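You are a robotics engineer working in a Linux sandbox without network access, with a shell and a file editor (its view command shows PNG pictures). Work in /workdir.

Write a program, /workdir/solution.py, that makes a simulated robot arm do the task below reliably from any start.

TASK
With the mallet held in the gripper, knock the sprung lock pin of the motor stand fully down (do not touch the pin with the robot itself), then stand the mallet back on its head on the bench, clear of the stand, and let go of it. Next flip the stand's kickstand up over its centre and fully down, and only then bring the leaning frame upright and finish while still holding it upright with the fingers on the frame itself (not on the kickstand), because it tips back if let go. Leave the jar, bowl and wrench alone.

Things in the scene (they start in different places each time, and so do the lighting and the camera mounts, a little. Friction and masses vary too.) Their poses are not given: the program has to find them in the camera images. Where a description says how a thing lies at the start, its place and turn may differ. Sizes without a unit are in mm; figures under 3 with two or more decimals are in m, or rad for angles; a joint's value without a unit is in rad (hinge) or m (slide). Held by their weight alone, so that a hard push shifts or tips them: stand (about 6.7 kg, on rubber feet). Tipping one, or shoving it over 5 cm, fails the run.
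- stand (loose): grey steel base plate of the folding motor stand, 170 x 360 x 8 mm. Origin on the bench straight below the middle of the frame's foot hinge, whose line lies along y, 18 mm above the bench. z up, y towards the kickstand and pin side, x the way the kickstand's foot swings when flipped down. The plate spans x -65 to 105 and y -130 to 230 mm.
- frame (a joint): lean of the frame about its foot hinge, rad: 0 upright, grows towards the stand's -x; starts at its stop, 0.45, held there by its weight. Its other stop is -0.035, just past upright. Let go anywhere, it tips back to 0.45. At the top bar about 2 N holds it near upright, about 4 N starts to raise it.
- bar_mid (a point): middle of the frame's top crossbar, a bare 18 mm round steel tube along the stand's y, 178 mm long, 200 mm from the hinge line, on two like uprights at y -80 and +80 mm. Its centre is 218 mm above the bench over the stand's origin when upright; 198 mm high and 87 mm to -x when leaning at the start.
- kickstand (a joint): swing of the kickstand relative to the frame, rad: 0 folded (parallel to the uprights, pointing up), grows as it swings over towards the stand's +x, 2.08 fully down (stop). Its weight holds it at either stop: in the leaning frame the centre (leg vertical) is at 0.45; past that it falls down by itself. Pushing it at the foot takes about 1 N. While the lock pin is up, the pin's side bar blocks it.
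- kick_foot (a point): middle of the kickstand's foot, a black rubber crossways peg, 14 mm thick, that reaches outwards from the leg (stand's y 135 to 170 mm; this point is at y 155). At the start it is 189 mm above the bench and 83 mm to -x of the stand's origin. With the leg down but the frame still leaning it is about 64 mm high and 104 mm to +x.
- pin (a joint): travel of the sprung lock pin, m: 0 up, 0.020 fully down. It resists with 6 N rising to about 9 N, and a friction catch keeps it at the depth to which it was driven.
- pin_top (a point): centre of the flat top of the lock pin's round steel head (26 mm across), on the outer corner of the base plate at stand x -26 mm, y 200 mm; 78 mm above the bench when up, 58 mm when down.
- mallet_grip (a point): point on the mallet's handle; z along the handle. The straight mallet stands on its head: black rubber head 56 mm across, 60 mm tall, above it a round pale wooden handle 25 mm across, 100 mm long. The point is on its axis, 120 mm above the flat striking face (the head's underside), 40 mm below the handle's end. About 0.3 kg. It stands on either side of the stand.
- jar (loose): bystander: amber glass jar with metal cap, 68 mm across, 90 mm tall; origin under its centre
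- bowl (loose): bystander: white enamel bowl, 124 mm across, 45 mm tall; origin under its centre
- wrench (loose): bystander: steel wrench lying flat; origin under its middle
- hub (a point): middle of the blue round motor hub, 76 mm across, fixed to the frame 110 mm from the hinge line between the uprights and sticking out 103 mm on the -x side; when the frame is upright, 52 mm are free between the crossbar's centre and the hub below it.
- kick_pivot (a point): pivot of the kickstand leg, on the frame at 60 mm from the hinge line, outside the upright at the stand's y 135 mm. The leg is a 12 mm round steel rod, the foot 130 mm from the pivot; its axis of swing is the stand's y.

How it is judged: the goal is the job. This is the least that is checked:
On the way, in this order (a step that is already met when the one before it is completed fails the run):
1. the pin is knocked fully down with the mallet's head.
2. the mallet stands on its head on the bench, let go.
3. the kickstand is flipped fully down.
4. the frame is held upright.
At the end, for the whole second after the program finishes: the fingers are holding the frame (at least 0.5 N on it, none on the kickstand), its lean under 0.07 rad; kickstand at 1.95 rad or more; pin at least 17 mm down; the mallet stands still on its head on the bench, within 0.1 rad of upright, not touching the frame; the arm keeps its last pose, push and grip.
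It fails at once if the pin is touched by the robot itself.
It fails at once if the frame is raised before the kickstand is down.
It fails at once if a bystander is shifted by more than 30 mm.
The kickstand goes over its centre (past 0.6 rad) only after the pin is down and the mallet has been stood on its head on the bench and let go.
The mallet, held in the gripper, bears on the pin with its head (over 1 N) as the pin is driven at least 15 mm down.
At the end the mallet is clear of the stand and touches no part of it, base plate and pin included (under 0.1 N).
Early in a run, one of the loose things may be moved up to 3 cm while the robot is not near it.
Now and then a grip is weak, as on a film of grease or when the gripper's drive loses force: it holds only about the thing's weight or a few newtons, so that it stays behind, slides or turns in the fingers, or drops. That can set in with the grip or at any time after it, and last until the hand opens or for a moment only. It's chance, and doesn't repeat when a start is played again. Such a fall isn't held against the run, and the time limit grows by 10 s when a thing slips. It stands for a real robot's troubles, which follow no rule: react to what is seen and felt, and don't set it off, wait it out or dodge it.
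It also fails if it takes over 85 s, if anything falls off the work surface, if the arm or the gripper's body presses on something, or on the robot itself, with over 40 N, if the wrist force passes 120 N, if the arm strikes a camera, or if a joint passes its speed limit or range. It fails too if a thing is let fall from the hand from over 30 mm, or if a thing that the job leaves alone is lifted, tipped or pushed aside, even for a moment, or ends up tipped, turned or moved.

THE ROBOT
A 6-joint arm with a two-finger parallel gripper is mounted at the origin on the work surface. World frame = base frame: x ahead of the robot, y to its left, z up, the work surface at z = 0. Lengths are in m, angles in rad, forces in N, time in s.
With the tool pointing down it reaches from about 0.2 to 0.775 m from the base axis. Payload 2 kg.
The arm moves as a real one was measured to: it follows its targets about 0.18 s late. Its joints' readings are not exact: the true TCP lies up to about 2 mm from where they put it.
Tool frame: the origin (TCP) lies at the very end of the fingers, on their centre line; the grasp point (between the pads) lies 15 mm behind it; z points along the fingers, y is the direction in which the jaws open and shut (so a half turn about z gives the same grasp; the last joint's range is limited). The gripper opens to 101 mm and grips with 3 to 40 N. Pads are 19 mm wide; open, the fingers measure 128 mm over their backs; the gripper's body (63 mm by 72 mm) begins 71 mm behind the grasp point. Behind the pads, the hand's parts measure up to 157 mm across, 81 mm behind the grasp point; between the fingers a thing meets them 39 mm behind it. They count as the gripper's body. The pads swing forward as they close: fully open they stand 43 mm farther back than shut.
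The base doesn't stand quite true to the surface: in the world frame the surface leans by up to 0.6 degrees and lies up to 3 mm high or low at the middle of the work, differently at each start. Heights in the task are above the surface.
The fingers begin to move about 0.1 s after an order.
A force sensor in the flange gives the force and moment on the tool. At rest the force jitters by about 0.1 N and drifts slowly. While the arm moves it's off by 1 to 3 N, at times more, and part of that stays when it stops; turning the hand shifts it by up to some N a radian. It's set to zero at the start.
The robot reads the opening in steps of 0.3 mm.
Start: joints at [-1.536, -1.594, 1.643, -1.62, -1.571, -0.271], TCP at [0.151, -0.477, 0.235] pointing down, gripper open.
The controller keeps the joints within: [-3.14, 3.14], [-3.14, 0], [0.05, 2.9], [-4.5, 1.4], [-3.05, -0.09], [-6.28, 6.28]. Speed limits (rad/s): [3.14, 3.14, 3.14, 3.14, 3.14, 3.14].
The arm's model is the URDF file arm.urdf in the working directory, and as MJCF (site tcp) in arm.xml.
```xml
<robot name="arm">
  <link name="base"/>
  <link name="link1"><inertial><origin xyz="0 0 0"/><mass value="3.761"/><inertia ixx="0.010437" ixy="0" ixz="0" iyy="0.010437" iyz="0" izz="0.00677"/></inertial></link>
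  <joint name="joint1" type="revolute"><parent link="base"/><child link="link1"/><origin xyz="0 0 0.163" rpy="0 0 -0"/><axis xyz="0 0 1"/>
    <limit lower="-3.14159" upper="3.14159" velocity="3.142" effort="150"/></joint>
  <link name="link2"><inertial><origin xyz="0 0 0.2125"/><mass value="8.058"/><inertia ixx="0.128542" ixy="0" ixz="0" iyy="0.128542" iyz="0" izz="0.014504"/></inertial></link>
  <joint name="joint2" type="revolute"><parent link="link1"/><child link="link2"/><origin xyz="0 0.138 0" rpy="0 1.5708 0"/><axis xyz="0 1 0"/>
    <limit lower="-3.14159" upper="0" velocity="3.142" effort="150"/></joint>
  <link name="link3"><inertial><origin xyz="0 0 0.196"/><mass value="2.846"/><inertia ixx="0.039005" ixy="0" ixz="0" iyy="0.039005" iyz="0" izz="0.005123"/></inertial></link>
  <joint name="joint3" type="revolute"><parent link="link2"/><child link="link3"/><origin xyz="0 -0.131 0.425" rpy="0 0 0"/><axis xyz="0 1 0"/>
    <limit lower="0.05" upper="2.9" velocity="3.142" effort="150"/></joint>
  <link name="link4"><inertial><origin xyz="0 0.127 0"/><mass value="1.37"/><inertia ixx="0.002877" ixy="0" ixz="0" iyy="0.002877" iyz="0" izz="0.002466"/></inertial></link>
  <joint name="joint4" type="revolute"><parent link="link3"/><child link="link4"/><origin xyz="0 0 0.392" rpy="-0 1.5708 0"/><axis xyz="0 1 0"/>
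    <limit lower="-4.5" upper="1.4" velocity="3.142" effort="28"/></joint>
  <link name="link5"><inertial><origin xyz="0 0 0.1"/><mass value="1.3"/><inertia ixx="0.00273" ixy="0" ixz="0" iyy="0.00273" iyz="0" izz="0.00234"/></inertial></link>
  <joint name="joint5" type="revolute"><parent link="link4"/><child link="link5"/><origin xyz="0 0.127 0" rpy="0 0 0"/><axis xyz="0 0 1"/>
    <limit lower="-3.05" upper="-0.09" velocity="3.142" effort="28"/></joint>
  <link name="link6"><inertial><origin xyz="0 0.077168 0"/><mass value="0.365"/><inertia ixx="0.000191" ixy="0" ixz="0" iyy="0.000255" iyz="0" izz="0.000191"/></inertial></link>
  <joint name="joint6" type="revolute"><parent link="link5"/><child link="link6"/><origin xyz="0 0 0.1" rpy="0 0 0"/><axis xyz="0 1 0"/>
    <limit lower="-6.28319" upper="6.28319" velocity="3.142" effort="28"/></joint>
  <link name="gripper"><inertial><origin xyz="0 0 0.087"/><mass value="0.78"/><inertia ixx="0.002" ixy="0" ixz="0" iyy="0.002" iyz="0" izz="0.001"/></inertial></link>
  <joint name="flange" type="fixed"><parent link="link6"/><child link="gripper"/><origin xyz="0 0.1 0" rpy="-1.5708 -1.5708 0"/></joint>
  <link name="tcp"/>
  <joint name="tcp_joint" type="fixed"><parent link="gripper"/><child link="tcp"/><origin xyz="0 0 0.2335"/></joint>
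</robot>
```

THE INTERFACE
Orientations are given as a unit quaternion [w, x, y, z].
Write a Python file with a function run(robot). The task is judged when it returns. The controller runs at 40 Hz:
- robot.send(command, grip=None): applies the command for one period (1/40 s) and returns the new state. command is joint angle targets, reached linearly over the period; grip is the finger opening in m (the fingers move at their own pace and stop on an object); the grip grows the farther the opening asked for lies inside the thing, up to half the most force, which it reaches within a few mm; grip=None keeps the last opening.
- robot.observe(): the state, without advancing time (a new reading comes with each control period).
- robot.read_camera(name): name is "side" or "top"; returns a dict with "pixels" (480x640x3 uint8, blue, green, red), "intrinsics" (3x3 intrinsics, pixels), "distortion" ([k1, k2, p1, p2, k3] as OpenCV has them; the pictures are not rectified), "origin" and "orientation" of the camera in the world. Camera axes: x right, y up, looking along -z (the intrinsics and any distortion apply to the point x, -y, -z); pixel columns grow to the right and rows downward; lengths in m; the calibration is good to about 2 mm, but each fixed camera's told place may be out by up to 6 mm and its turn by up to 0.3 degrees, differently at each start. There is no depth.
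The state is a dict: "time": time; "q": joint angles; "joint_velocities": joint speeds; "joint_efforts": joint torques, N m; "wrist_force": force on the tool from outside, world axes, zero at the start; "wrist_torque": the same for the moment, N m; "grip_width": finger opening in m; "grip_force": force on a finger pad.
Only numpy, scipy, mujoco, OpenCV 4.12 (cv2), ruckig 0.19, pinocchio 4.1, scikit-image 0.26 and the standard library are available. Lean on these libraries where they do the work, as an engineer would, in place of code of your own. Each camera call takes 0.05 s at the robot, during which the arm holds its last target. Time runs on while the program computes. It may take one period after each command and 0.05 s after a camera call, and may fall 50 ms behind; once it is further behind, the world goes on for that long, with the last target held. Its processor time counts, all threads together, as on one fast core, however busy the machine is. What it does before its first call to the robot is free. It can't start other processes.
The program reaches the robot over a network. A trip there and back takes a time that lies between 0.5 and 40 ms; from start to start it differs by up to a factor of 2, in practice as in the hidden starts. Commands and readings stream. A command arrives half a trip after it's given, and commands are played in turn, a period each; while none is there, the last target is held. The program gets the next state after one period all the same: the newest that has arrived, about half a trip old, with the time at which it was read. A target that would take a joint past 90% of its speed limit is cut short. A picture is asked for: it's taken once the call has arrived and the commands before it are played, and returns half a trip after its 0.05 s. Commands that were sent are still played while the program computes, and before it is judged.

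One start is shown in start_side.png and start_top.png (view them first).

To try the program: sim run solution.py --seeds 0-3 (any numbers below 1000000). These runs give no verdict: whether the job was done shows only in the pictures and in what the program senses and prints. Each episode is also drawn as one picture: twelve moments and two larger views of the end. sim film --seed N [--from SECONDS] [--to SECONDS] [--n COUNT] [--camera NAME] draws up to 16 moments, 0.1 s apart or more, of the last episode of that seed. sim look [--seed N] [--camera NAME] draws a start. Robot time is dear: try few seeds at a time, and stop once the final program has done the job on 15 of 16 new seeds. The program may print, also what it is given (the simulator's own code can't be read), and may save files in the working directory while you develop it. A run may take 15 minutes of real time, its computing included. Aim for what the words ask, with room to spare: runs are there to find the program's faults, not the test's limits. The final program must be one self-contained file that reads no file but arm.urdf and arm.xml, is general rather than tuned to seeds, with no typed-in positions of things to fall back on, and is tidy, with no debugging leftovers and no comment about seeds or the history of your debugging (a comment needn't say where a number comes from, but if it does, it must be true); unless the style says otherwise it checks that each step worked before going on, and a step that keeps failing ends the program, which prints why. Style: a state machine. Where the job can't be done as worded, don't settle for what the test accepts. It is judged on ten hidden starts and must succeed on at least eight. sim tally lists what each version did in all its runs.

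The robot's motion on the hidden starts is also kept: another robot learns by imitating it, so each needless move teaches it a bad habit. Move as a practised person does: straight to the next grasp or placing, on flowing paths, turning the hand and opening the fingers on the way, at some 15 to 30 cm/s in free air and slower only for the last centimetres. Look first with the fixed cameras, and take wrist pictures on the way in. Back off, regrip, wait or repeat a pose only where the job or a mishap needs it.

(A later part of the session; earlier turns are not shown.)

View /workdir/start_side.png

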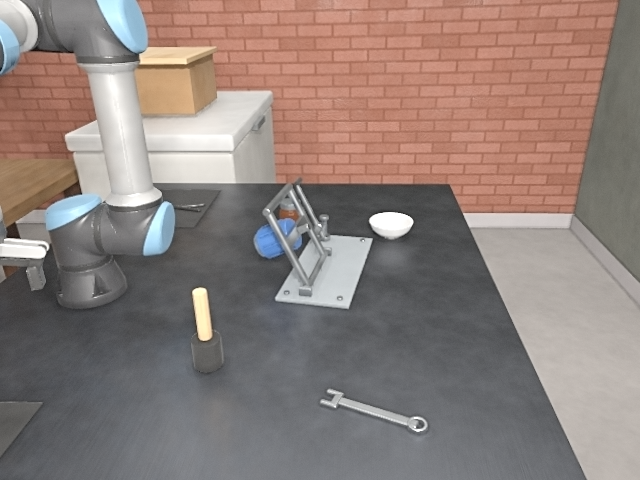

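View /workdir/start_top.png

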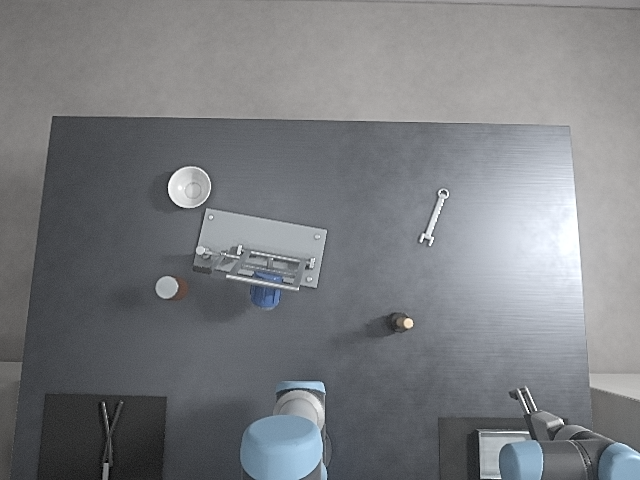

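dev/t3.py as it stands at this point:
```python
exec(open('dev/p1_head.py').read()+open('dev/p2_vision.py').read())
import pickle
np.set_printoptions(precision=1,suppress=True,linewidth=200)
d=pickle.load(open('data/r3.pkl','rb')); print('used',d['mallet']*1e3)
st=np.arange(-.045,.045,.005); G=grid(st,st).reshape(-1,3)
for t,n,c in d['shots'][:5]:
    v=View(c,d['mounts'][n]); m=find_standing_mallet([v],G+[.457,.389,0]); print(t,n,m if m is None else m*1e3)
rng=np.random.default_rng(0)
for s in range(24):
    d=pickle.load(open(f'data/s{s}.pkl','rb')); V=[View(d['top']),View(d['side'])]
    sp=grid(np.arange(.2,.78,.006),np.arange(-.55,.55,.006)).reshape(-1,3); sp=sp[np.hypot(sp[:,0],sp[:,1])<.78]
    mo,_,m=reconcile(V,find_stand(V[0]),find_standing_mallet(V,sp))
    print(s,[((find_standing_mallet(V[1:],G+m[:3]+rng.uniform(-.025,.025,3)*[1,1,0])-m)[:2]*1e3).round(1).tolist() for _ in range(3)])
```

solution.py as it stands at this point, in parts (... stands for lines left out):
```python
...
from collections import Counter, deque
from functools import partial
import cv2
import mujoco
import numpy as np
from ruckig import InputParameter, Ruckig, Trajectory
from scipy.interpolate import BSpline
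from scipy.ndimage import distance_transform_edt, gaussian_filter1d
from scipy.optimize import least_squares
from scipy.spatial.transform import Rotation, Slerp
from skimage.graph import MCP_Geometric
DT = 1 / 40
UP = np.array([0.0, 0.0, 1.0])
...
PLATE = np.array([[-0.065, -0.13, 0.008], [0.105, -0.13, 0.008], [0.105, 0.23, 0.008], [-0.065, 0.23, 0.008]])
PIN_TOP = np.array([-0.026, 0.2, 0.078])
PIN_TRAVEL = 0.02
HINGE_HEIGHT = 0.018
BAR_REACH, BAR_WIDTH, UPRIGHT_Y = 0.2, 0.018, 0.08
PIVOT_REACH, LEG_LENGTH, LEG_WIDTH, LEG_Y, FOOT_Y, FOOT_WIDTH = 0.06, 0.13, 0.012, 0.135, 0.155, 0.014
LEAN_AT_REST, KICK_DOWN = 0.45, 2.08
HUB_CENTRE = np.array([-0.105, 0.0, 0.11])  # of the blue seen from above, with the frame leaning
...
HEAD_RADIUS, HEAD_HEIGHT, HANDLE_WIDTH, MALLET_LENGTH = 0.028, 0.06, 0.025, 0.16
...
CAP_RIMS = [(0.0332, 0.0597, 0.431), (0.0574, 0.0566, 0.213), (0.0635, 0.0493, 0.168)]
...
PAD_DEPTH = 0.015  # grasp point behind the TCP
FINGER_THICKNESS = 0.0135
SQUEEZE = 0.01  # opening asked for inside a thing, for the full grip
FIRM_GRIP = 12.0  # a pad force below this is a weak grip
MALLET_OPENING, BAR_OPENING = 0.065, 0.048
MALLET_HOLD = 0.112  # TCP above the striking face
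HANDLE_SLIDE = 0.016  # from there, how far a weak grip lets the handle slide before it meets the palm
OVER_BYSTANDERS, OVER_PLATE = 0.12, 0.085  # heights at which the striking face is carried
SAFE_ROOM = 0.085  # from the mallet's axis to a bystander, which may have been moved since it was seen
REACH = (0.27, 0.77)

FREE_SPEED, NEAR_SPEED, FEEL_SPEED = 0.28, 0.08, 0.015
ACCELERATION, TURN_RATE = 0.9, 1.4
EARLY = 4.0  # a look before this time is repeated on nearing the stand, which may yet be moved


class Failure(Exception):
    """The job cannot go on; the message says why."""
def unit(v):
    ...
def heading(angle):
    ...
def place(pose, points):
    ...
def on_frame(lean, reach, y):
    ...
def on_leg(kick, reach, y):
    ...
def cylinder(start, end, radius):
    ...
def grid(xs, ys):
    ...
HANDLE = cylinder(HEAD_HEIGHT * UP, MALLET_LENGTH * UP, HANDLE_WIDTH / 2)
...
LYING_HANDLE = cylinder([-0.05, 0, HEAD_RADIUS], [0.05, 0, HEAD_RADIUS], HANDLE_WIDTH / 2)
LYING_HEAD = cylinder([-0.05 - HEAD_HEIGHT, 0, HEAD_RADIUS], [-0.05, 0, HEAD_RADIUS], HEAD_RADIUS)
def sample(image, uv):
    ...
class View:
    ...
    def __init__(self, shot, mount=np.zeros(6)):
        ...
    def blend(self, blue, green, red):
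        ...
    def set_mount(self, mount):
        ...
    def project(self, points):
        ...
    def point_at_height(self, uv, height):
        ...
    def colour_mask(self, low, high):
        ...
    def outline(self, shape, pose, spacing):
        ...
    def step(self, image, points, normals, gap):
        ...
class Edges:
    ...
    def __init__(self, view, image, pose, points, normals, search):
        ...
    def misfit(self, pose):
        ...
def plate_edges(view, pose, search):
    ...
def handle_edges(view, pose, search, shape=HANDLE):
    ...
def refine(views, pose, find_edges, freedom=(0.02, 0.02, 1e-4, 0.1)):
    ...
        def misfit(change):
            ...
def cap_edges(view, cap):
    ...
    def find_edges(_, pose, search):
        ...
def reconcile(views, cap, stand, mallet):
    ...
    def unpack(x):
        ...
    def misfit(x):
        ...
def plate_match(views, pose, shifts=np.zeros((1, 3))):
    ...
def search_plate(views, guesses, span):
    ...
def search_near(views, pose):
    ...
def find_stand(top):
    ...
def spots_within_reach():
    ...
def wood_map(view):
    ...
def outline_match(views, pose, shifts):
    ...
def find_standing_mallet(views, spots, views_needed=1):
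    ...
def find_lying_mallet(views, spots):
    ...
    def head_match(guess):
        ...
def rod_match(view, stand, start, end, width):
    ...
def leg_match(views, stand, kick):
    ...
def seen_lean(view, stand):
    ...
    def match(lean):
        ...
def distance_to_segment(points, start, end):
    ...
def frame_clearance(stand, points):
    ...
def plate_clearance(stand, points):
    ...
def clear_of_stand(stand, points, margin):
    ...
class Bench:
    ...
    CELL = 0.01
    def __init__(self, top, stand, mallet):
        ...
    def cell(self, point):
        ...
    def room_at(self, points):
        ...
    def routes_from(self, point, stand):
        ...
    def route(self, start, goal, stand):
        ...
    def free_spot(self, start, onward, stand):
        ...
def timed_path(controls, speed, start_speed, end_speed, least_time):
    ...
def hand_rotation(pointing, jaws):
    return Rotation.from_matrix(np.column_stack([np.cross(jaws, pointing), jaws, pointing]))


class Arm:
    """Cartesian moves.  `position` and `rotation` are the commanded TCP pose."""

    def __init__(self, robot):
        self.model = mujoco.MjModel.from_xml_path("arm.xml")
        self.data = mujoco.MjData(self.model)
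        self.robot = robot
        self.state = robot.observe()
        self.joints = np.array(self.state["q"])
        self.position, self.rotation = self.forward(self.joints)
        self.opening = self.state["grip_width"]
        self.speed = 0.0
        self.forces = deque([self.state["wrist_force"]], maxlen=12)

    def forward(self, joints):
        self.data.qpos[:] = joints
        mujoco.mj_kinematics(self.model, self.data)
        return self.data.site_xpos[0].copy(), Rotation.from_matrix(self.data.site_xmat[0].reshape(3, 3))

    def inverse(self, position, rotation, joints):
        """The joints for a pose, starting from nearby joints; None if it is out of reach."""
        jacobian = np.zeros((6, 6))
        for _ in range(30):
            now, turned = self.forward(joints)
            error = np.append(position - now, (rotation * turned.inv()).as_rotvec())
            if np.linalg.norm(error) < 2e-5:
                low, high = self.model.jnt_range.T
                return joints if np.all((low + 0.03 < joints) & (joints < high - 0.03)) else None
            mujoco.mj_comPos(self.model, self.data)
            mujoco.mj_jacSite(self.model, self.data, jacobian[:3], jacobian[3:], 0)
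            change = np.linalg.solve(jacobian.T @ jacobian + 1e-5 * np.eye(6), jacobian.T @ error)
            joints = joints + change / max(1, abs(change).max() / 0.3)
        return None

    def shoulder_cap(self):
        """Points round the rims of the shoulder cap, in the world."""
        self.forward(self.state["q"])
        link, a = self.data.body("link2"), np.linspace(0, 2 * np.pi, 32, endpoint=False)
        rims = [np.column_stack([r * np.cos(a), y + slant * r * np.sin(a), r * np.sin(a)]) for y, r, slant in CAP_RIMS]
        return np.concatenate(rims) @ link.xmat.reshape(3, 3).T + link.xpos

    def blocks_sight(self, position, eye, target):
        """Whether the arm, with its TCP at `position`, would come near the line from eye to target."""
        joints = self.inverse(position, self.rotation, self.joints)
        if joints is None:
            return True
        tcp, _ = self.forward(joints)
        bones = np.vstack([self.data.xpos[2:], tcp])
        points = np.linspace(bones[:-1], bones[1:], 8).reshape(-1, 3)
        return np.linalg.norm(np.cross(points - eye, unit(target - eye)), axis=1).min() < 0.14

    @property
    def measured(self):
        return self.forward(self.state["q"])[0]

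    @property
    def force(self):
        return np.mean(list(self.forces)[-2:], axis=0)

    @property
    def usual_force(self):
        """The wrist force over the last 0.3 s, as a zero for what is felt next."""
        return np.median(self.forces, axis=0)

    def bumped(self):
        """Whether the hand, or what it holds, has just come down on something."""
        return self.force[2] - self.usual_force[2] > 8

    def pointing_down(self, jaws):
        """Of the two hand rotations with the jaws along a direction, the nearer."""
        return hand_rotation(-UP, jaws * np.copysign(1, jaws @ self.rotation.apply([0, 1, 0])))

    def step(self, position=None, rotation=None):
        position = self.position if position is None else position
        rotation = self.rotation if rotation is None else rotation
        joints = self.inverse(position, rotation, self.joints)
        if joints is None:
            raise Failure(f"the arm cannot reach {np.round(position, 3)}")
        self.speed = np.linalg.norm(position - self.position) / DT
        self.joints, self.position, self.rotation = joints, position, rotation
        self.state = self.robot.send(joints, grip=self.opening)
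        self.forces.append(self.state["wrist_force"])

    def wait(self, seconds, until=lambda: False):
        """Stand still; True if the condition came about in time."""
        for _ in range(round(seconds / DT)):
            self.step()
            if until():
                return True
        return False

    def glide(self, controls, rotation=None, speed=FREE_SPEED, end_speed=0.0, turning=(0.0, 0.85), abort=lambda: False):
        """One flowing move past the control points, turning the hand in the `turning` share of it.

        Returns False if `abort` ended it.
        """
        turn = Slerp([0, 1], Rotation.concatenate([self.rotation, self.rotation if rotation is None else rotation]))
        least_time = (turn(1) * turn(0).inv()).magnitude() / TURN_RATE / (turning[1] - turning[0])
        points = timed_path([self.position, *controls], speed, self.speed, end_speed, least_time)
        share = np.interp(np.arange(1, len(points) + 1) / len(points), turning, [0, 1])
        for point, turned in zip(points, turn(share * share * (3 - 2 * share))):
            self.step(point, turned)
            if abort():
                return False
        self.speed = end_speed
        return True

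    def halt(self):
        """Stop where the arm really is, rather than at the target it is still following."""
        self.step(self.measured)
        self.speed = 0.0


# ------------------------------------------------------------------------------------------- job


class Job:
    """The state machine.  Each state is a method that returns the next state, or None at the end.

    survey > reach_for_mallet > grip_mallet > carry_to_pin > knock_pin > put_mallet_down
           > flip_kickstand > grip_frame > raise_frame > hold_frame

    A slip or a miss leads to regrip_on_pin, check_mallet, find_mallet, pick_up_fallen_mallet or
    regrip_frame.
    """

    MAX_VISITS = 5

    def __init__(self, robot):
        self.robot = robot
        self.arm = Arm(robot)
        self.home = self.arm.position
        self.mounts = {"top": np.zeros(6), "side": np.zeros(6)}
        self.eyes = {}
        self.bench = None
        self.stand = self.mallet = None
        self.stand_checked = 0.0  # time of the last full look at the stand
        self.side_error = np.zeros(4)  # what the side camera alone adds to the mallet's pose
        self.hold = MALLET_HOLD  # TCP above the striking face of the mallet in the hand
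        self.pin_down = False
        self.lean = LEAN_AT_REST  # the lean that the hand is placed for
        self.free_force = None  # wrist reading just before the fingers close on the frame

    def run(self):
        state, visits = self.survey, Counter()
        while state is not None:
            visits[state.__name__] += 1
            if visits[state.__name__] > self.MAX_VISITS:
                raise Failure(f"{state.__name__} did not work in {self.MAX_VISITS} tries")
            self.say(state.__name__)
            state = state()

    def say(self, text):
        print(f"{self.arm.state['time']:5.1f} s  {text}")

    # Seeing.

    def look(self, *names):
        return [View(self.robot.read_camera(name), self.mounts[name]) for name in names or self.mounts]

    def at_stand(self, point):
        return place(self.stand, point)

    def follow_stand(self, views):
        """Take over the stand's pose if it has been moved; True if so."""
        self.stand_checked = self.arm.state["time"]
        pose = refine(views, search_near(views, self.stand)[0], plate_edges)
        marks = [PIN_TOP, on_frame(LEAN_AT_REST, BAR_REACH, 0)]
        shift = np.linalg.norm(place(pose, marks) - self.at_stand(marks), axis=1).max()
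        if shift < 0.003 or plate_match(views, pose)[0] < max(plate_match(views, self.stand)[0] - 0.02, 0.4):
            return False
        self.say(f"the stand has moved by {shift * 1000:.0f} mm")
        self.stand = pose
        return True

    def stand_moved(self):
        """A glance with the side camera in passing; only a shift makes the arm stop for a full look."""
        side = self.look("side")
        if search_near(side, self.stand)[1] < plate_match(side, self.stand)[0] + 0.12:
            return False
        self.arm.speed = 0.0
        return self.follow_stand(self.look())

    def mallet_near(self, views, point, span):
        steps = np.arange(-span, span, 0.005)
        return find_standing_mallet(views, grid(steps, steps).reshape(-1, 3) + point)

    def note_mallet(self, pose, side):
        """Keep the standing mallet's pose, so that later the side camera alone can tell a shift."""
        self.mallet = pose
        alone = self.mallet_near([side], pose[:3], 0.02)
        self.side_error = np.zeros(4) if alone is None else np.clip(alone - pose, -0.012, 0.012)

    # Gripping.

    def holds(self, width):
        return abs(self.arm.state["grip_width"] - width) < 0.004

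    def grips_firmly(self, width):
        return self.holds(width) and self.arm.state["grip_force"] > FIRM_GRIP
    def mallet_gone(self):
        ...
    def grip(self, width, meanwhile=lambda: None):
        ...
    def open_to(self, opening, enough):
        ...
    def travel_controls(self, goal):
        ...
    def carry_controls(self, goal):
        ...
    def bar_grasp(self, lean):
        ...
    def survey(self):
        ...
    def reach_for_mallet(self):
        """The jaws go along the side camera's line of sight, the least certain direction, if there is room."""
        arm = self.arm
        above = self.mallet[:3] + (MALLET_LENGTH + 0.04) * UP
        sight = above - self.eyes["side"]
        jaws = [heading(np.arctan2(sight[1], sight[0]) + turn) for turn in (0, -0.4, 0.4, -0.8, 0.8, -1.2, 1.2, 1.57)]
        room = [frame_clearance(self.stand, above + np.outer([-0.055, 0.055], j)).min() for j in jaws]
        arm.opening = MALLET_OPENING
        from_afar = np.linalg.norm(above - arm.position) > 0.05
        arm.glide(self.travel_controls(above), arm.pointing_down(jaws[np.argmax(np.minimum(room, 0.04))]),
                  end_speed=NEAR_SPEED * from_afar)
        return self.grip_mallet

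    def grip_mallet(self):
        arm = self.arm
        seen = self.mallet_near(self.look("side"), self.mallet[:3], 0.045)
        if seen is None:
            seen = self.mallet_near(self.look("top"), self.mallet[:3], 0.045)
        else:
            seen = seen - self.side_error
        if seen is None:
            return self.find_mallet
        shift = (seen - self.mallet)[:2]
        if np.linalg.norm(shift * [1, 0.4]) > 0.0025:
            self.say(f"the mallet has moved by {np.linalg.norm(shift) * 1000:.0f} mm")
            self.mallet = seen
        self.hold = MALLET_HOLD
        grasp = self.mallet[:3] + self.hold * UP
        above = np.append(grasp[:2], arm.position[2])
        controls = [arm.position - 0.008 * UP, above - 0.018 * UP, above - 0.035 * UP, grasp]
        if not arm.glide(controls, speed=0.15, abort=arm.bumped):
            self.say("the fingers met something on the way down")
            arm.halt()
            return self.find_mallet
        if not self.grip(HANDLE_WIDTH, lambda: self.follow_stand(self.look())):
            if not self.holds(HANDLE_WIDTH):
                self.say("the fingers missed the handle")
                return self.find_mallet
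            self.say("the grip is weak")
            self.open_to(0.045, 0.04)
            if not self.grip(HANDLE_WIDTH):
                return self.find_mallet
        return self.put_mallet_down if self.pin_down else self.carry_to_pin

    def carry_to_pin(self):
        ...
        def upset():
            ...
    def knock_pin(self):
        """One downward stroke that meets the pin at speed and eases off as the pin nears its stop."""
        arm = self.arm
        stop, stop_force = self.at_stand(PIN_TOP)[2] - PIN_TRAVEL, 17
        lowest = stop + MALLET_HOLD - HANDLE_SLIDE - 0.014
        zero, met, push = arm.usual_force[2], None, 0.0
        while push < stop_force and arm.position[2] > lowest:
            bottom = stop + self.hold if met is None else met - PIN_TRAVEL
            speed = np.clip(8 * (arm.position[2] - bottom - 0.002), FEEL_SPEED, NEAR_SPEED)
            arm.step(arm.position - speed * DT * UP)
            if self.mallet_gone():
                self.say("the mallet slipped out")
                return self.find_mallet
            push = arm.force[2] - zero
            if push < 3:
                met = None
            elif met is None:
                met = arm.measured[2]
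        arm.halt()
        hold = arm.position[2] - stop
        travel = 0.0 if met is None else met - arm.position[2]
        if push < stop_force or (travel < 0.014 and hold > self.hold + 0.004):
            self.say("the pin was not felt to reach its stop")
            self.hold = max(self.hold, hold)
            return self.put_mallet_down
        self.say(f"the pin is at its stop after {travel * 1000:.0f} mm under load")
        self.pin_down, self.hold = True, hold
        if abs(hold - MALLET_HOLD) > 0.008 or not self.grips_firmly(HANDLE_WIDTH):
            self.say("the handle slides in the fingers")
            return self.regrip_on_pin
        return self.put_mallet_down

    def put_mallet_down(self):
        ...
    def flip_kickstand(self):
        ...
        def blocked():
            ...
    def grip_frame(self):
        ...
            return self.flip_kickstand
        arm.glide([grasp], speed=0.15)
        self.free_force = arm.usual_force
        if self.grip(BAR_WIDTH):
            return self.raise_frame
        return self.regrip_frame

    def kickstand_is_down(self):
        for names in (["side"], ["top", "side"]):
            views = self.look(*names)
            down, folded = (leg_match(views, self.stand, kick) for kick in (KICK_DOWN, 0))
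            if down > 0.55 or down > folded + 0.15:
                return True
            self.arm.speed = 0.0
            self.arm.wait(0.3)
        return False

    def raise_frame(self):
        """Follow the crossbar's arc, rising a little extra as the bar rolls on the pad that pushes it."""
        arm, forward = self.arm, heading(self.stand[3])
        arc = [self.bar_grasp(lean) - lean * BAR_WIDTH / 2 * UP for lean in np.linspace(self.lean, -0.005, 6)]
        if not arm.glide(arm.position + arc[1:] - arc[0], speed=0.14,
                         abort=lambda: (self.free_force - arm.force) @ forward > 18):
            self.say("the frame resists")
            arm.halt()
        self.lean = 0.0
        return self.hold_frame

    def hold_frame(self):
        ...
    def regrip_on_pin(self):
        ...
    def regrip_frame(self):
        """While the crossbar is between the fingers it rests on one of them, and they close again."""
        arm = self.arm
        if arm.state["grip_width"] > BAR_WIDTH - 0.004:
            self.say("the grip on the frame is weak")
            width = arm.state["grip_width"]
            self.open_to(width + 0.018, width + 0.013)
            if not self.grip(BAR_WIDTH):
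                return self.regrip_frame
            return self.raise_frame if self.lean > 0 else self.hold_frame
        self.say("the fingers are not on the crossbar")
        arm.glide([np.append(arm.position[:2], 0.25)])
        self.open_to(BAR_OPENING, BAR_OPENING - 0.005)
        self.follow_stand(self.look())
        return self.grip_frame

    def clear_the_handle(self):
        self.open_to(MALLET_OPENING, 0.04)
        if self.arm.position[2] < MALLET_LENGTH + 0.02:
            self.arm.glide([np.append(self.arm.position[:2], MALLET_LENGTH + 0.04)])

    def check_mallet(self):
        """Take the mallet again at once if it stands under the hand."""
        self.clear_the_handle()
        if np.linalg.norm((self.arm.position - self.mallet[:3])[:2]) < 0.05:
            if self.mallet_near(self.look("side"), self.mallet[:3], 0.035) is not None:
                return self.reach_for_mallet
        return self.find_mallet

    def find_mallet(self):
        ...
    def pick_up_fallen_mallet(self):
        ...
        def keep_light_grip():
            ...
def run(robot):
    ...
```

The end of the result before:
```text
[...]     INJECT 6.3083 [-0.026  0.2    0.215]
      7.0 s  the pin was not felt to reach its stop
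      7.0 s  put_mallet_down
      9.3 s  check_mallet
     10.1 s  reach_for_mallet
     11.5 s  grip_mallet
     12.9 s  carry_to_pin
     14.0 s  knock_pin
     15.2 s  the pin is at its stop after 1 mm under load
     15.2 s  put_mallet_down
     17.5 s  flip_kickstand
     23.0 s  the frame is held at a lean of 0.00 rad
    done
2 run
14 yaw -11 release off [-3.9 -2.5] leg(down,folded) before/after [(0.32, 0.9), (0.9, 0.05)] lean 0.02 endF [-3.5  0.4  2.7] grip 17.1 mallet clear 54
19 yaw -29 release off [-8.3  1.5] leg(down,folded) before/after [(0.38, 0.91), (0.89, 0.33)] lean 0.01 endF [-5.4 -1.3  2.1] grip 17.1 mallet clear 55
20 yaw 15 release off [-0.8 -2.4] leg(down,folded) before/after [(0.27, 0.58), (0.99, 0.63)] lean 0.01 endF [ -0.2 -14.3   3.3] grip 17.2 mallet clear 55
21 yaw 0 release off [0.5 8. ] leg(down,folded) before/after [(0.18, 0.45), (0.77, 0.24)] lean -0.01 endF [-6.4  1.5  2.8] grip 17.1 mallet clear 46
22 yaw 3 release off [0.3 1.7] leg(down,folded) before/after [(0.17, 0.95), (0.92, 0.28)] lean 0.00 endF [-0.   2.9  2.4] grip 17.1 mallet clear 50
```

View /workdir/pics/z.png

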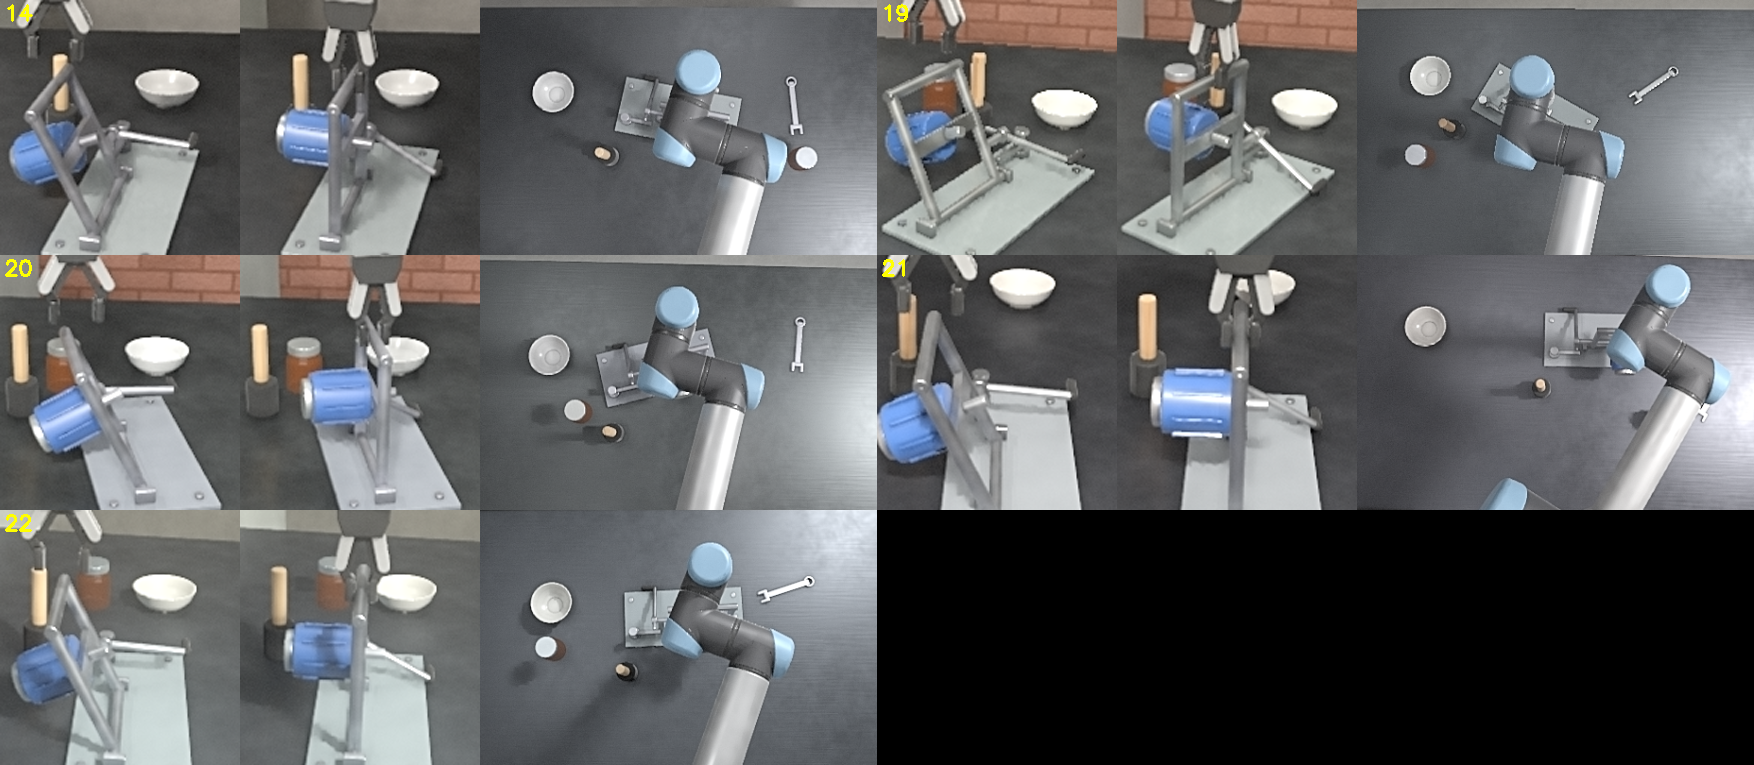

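```bash
cd /workdir; python - <<'E'
p='dev/p1_head.py'; s=open(p).read()
s=s.replace("FREE_SPEED, NEAR_SPEED, FEEL_SPEED = 0.28, 0.08, 0.015","FREE_SPEED, KNOCK_SPEED, NEAR_SPEED, FEEL_SPEED = 0.28, 0.12, 0.08, 0.015")
open(p,'w').write(s)
p='dev/p4_job.py'; s=open(p).read()
s=s.replace("np.clip(8 * (arm.position[2] - bottom - 0.002), FEEL_SPEED, NEAR_SPEED)","np.clip(11 * (arm.position[2] - bottom - 0.002), FEEL_SPEED, KNOCK_SPEED)")
s=s.replace('''            self.say("the grip on the frame is weak")
            width = arm.state["grip_width"]
''','''            self.say("the grip on the frame is weak")
''').replace('''        arm = self.arm
        if arm.state["grip_width"] > BAR_WIDTH - 0.004:''','''        arm, width = self.arm, self.arm.state["grip_width"]
        if width > BAR_WIDTH - 0.004:''')
a=s.index("    def clear_the_handle("); b=s.index("    def check_mallet("); blk=s[a:b]; s=s[:a]+s[b:]
s=s.replace("    # Ways.\n",blk+"    # Ways.\n")
a=s.index("    def kickstand_is_down("); b=s.index("    def raise_frame("); blk=s[a:b]; s=s[:a]+s[b:]
s=s.replace("    # Gripping.\n",blk+"    # Gripping.\n")
open(p,'w').write(s)
E
cat dev/p1_head.py dev/p2_vision.py dev/p3_motion.py dev/p4_job.py > solution.py; wc -l dev/p?_*.py; sed -n 1,75p solution.py; cat dev/p2_vision.py
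```

```text
  101 dev/p1_head.py
  282 dev/p2_vision.py
  227 dev/p3_motion.py
  456 dev/p4_job.py
 1066 total
"""Knock the lock pin down with the mallet, flip the kickstand, hold the frame upright.

The job is a state machine (class Job).  Poses come from fitting the outlines of the base plate and
of the mallet's handle to the two fixed cameras, whose mounts are first corrected on the arm's own
shoulder cap.  Heights at contact come from the wrist force.
Units are m, rad, N and s.  A pose on the bench is (x, y, z, yaw).
"""
from collections import Counter, deque
from functools import partial

import cv2
import mujoco
import numpy as np
from ruckig import InputParameter, Ruckig, Trajectory
from scipy.interpolate import BSpline
from scipy.ndimage import distance_transform_edt, gaussian_filter1d
from scipy.optimize import least_squares
from scipy.spatial.transform import Rotation, Slerp
from skimage.graph import MCP_Geometric

DT = 1 / 40
UP = np.array([0.0, 0.0, 1.0])

# The stand, in its own frame.
PLATE = np.array([[-0.065, -0.13, 0.008], [0.105, -0.13, 0.008], [0.105, 0.23, 0.008], [-0.065, 0.23, 0.008]])
PIN_TOP = np.array([-0.026, 0.2, 0.078])
PIN_TRAVEL = 0.02
HINGE_HEIGHT = 0.018
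BAR_REACH, BAR_WIDTH, UPRIGHT_Y = 0.2, 0.018, 0.08
PIVOT_REACH, LEG_LENGTH, LEG_WIDTH, LEG_Y, FOOT_Y, FOOT_WIDTH = 0.06, 0.13, 0.012, 0.135, 0.155, 0.014
LEAN_AT_REST, KICK_DOWN = 0.45, 2.08
HUB_CENTRE = np.array([-0.105, 0.0, 0.11])  # of the blue seen from above, with the frame leaning

# The mallet, along its axis from the striking face.
HEAD_RADIUS, HEAD_HEIGHT, HANDLE_WIDTH, MALLET_LENGTH = 0.028, 0.06, 0.025, 0.16

# The arm's blue shoulder cap in the frame of link2, measured in camera pictures:
# three rims, each as (place along the joint's axis, radius, slant).
CAP_RIMS = [(0.0332, 0.0597, 0.431), (0.0574, 0.0566, 0.213), (0.0635, 0.0493, 0.168)]

# The hand.
PAD_DEPTH = 0.015  # grasp point behind the TCP
FINGER_THICKNESS = 0.0135
SQUEEZE = 0.01  # opening asked for inside a thing, for the full grip
FIRM_GRIP = 12.0  # a pad force below this is a weak grip
MALLET_OPENING, BAR_OPENING = 0.065, 0.048
MALLET_HOLD = 0.112  # TCP above the striking face
HANDLE_SLIDE = 0.016  # from there, how far a weak grip lets the handle slide before it meets the palm
OVER_BYSTANDERS, OVER_PLATE = 0.12, 0.085  # heights at which the striking face is carried
SAFE_ROOM = 0.085  # from the mallet's axis to a bystander, which may have been moved since it was seen
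REACH = (0.27, 0.77)

FREE_SPEED, KNOCK_SPEED, NEAR_SPEED, FEEL_SPEED = 0.28, 0.12, 0.08, 0.015
ACCELERATION, TURN_RATE = 0.9, 1.4
EARLY = 4.0  # a look before this time is repeated on nearing the stand, which may yet be moved


class Failure(Exception):
    """The job cannot go on; the message says why."""


def unit(v):
    return v / np.linalg.norm(v, axis=-1, keepdims=True)


def heading(angle):
    return np.array([np.cos(angle), np.sin(angle), 0.0])


def place(pose, points):
    """World coordinates of points given in the frame of a pose on the bench."""
    c, s = np.cos(pose[3]), np.sin(pose[3])
    return np.asarray(points) @ np.array([[c, s, 0], [-s, c, 0], [0, 0, 1]]) + pose[:3]


# ---------------------------------------------------------------------------------------- vision

HANDLE = cylinder(HEAD_HEIGHT * UP, MALLET_LENGTH * UP, HANDLE_WIDTH / 2)
# A mallet on its side, with its origin under the middle of the handle and its head towards -x.
LYING_HANDLE = cylinder([-0.05, 0, HEAD_RADIUS], [0.05, 0, HEAD_RADIUS], HANDLE_WIDTH / 2)
LYING_HEAD = cylinder([-0.05 - HEAD_HEIGHT, 0, HEAD_RADIUS], [-0.05, 0, HEAD_RADIUS], HEAD_RADIUS)


def sample(image, uv):
    """Bilinear samples of an image at an array of pixel positions."""
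    rows = uv.astype(np.float32).reshape(len(uv), -1, 2)
    values = cv2.remap(image, rows, None, cv2.INTER_LINEAR, borderMode=cv2.BORDER_REPLICATE)
    return values.reshape(uv.shape[:-1] + image.shape[2:])


class View:
    """One picture with its camera.  `mount` corrects the told place (3) and turn (3)."""

    def __init__(self, shot, mount=np.zeros(6)):
        self.pixels = shot["pixels"]
        self.matrix = np.asarray(shot["intrinsics"], float)
        self.distortion = np.asarray(shot["distortion"], float)
        self.told_origin = np.asarray(shot["origin"], float)
        self.told_axes = Rotation.from_quat(np.roll(shot["orientation"], -1)).as_matrix() * [1, -1, -1]
        self.grey = cv2.cvtColor(self.pixels, cv2.COLOR_BGR2GRAY).astype(np.float32)
        self.warmth = self.blend(-1.7, 1.7, 0.5)
        self.set_mount(mount)

    def blend(self, blue, green, red):
        return cv2.transform(self.pixels.astype(np.float32), np.array([[blue, green, red]]))

    def set_mount(self, mount):
        self.origin = self.told_origin + mount[:3]
        self.axes = cv2.Rodrigues(mount[3:])[0] @ self.told_axes

    def project(self, points):
        local = (points - self.origin) @ self.axes
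        x, y = local[..., 0] / local[..., 2], local[..., 1] / local[..., 2]
        k1, k2, p1, p2, k3 = self.distortion
        r2 = x * x + y * y
        gain = 1 + r2 * (k1 + r2 * (k2 + r2 * k3)) + 2 * (p1 * y + p2 * x)
        xy = np.stack([x * gain + p2 * r2, y * gain + p1 * r2], axis=-1)
        return xy * self.matrix.diagonal()[:2] + self.matrix[:2, 2]

    def point_at_height(self, uv, height):
        xy = cv2.undistortPoints(np.reshape(uv, (1, 1, 2)), self.matrix, self.distortion).ravel()
        ray = self.axes @ np.append(xy, 1)
        return self.origin + ray * (height - self.origin[2]) / ray[2]

    def colour_mask(self, low, high):
        return cv2.inRange(cv2.cvtColor(self.pixels, cv2.COLOR_BGR2HSV), low, high)

    def outline(self, shape, pose, spacing):
        """Points on the silhouette of a convex shape, in its frame, and their outward pixel normals."""
        uv = self.project(place(pose, shape))
        first = cv2.convexHull(uv.astype(np.float32), returnPoints=False).ravel()
        second = np.roll(first, -1)
        sides = uv[second] - uv[first]
        lengths = np.linalg.norm(sides, axis=1)
        ends = np.cumsum(lengths)
        along = np.arange(spacing / 2, ends[-1], spacing)
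        i = np.searchsorted(ends, along)
        share = ((ends[i] - along) / lengths[i])[:, None]
        points = shape[first[i]] * share + shape[second[i]] * (1 - share)
        return points, unit(sides[i, ::-1] * [1, -1])

    def step(self, image, points, normals, gap):
        """How much higher the image is just inside outline points than just outside."""
        uv = self.project(points)
        return sample(image, uv - gap * normals) - sample(image, uv + gap * normals)


class Edges:
    """Edges found in one view along an outline, for fitting the pose of the thing it belongs to."""

    def __init__(self, view, image, pose, points, normals, search):
        uv = view.project(place(pose, points))
        offsets = np.arange(-search - 1, search + 1.01, 0.5)
        profiles = sample(image, uv[:, None] + offsets[:, None] * normals[:, None])
        fall = profiles[:, :-2] - profiles[:, 2:]
        k = fall[:, 1:-1].argmax(axis=1) + 1
        before, peak, after = (fall[np.arange(len(k)), k + d] for d in (-1, 0, 1))
        curvature = np.minimum(before - 2 * peak + after, -1e-6)
        shift = offsets[k + 1] + 0.25 * np.clip((before - after) / curvature, -1, 1)
        found = peak >= np.maximum(np.maximum(before, after), 8)
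        self.view, self.points, self.normals = view, points[found], normals[found]
        self.uv = (uv + shift[:, None] * normals)[found]

    def misfit(self, pose):
        """Pixel distances to the edges, compressed so that stray edges count for little."""
        distance = np.sum((self.view.project(place(pose, self.points)) - self.uv) * self.normals, axis=1)
        return 0.5 * distance / (1 + (distance / 0.3) ** 2) ** 0.25


def plate_edges(view, pose, search):
    """The rim of the plate's top, without the sides where its lower rim shows as a second edge."""
    points, normals = view.outline(PLATE, pose, 4)
    world = place(pose, points)
    side_seen = np.sum((view.project(world * [1, 1, 0] + pose[2] * UP) - view.project(world)) * normals, axis=1)
    single = side_seen < 1.2
    return Edges(view, view.grey, pose, points[single], normals[single], search)


def handle_edges(view, pose, search, shape=HANDLE):
    return Edges(view, view.warmth, pose, *view.outline(shape, pose, 1.5), search)


def refine(views, pose, find_edges, freedom=(0.02, 0.02, 1e-4, 0.1)):
    """Fit a pose to the edges near its outline; `freedom` is how far each coordinate may be out."""
    for search in (4, 2):
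        edges, guess = [find_edges(view, pose, search) for view in views], pose

        def misfit(change):
            return np.concatenate([e.misfit(guess + change * freedom) for e in edges] + [change])

        pose = guess + least_squares(misfit, np.zeros(4), method="lm", xtol=1e-2, ftol=1e-3).x * freedom
    return pose


def cap_edges(view, cap):
    """The outline of the arm's shoulder cap, given as points in the world."""
    blueness = view.blend(2.0, 0.0, -1.5)

    def find_edges(_, pose, search):
        return Edges(view, blueness, pose, *view.outline(cap, pose, 2), search)

    return find_edges(view, refine([view], np.zeros(4), find_edges, (0.005, 0.005, 0.005, 1e-4)), 2)


def reconcile(views, cap, stand, mallet):
    """Correct the camera mounts so that both views agree with each other and with the arm.

    Returns the mounts and the poses of the stand and the mallet.
    """
    edges = [(cap_edges(view, cap), plate_edges(view, refine([view], stand, plate_edges), 2),
              handle_edges(view, refine([view], mallet, handle_edges), 2)) for view in views]
    spread = np.concatenate([[0.003] * 3 + [0.0025] * 3] * len(views) + [[0.05, 0.05, 0.003, 0.1]] * 2)

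    def unpack(x):
        x = x * spread
        return x[:-8].reshape(-1, 6), stand + x[-8:-4], mallet + x[-4:] * [1, 1, 1, 0]

    def misfit(x):
        mounts, *poses = unpack(x)
        parts = [x]
        for view, mount, found in zip(views, mounts, edges):
            view.set_mount(mount)
            parts += [e.misfit(pose) for e, pose in zip(found, [np.zeros(4), *poses])]
        return np.concatenate(parts)

    best = least_squares(misfit, np.zeros(len(spread)), method="lm", xtol=1e-3, ftol=1e-3).x
    mounts, stand_pose, mallet_pose = unpack(best)
    for view, mount in zip(views, mounts):
        view.set_mount(mount)
    return mounts, stand_pose, mallet_pose


def plate_match(views, pose, shifts=np.zeros((1, 3))):
    """How well the plate's bright outline matches at each shift of a pose: up to 1."""
    total = 0
    for view in views:
        points, normals = view.outline(PLATE, pose, 10)
        bare = points[:, 0] > PLATE[0, 0] + 0.005  # the frame leans over the remaining side
        steps = view.step(view.grey, place(pose, points[bare]) + shifts[:, None], normals[bare], 2.5)
        total += np.clip(steps / 30, -1, 1).mean(axis=1)
    return total / len(views)


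def search_plate(views, guesses, span):
    """The best matching pose within `span` of any of the guesses, and its match."""
    steps = np.arange(-span, span + 1e-6, 0.008)
    shifts = grid(steps, steps).reshape(-1, 3)
    matches = np.array([plate_match(views, guess, shifts) for guess in guesses])
    i, k = np.unravel_index(matches.argmax(), matches.shape)
    return guesses[i] + np.append(shifts[k], 0), matches[i, k]


def search_near(views, pose):
    return search_plate(views, [pose + [0, 0, 0, turn] for turn in np.linspace(-0.2, 0.2, 9)], 0.048)


def find_stand(top):
    """Search for the plate all round the blue hub."""
    blue = cv2.morphologyEx(top.colour_mask((105, 80, 60), (125, 255, 255)), cv2.MORPH_CLOSE, np.ones((5, 5)))
    blue = cv2.morphologyEx(blue, cv2.MORPH_OPEN, np.ones((5, 5)))
    _, _, stats, centres = cv2.connectedComponentsWithStats(blue)
    for blob in np.argsort(-stats[1:, cv2.CC_STAT_AREA])[:4] + 1:
        hub = top.point_at_height(centres[blob], HUB_CENTRE[2])
        guesses = [np.append(hub - place([0, 0, 0, yaw], HUB_CENTRE), yaw) for yaw in np.arange(-np.pi, np.pi, 0.06)]
        pose, match = search_plate([top], guesses, 0.032)
        if match > 0.6:
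            return refine([top], pose, plate_edges)
    return None


def spots_within_reach():
    spots = grid(np.arange(0.15, 0.8, 0.006), np.arange(-0.6, 0.6, 0.006)).reshape(-1, 3)
    return spots[np.linalg.norm(spots, axis=1) < 0.8]


def wood_map(view):
    """High on narrow patches of pale wood colour, negative beside them."""
    mask = view.colour_mask((7, 35, 100), (32, 140, 255)).astype(np.float32) / 255
    return cv2.blur(mask, (3, 3)) - cv2.blur(mask, (33, 33))


def outline_match(views, pose, shifts):
    """How well the outline of the standing mallet's handle matches at each shift of a pose: up to 1."""
    total = 0
    for view in views:
        points, normals = view.outline(HANDLE, pose, 2)
        steps = view.step(view.warmth, place(pose, points) + shifts[:, None], normals, 1.2)
        total += np.clip(steps / 100, -1, 1).mean(axis=1)
    return total / len(views)


def find_standing_mallet(views, spots, views_needed=1):
    """The pose of a mallet that enough views show standing near one of the spots, or None."""
    axis = np.outer(np.linspace(HEAD_HEIGHT, MALLET_LENGTH, 7), UP)
    wood = np.array([sample(wood_map(view), view.project(spots[:, None] + axis)).mean(axis=1) for view in views])
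    best = wood.sum(axis=0).argmax()
    seeing = [view for view, share in zip(views, wood[:, best]) if share > 0.25]
    if len(seeing) < views_needed:
        return None
    pose = np.append(spots[best], 0)
    shifts = grid(np.linspace(-0.012, 0.012, 13), np.linspace(-0.036, 0.036, 25)).reshape(-1, 3)
    matches = outline_match(seeing, pose, shifts)
    if matches.max() < 0.3:
        return None
    return refine(seeing, pose + np.append(shifts[matches.argmax()], 0), handle_edges)


def find_lying_mallet(views, spots):
    """The pose of a mallet on its side near one of the spots, or None.  The first view is from above."""
    woods = [wood_map(view) for view in views]
    spots = spots[np.argsort(-sample(woods[0], views[0].project(spots[:, None] + HEAD_RADIUS * UP))[:, 0])[:300]]
    axis = np.linspace([-0.048, 0, HEAD_RADIUS], [0.048, 0, HEAD_RADIUS], 9)
    yaws = np.arange(0, np.pi, 0.08)
    points = (spots[:, None, None] + [place([0, 0, 0, yaw], axis) for yaw in yaws]).reshape(-1, len(axis), 3)
    wood = np.array([sample(image, view.project(points)).mean(axis=1) for view, image in zip(views, woods)])
    best = (2 * wood[0] + wood[1:].sum(axis=0)).argmax()
    if wood[0, best] < 0.58:
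        return None
    seeing = [view for view, share in zip(views, wood[:, best]) if share > 0.3]
    pose = np.append(spots[best // len(yaws)], yaws[best % len(yaws)])
    pose = refine(seeing, pose, partial(handle_edges, shape=LYING_HANDLE), (0.02, 0.02, 0.003, 0.2))

    def head_match(guess):
        total = 0
        for view in views:
            rim, normals = view.outline(LYING_HEAD, guess, 2)
            steps = view.step(view.grey, place(guess, rim), normals, 1.5)
            total += np.clip(np.maximum(-steps, 0.5 * steps), 0, 20).mean()
        return total

    return max(pose, pose + [0, 0, 0, np.pi], key=head_match)


def rod_match(view, stand, start, end, width):
    """How strongly both edges of a rod of the stand show in a view: up to 1."""
    axis = place(stand, np.linspace(start, end, 14))
    across = unit(np.cross(axis[-1] - axis[0], axis[0] - view.origin)) * width / 2
    normal = unit(view.project(axis[0] + across) - view.project(axis[0]))
    strengths = [np.minimum(abs(view.step(view.grey, axis + side * across, normal, 1.0)) / 30, 1) for side in (-1, 1)]
    return np.sqrt(strengths[0] * strengths[1]).mean()


def leg_match(views, stand, kick):
    """How clearly any view shows the kickstand's leg at this swing, with the frame leaning."""
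    ends = on_leg(kick, 0.03, LEG_Y), on_leg(kick, 0.12, LEG_Y)
    return max(rod_match(view, stand, *ends, LEG_WIDTH) for view in views)


def seen_lean(view, stand):
    """The lean at which the frame's uprights best match the view."""
    def match(lean):
        return sum(rod_match(view, stand, on_frame(lean, 0.04, y), on_frame(lean, 0.19, y), BAR_WIDTH)
                   for y in (-UPRIGHT_Y, UPRIGHT_Y))

    return max(np.arange(-0.04, LEAN_AT_REST + 0.02, 0.01), key=match)
```

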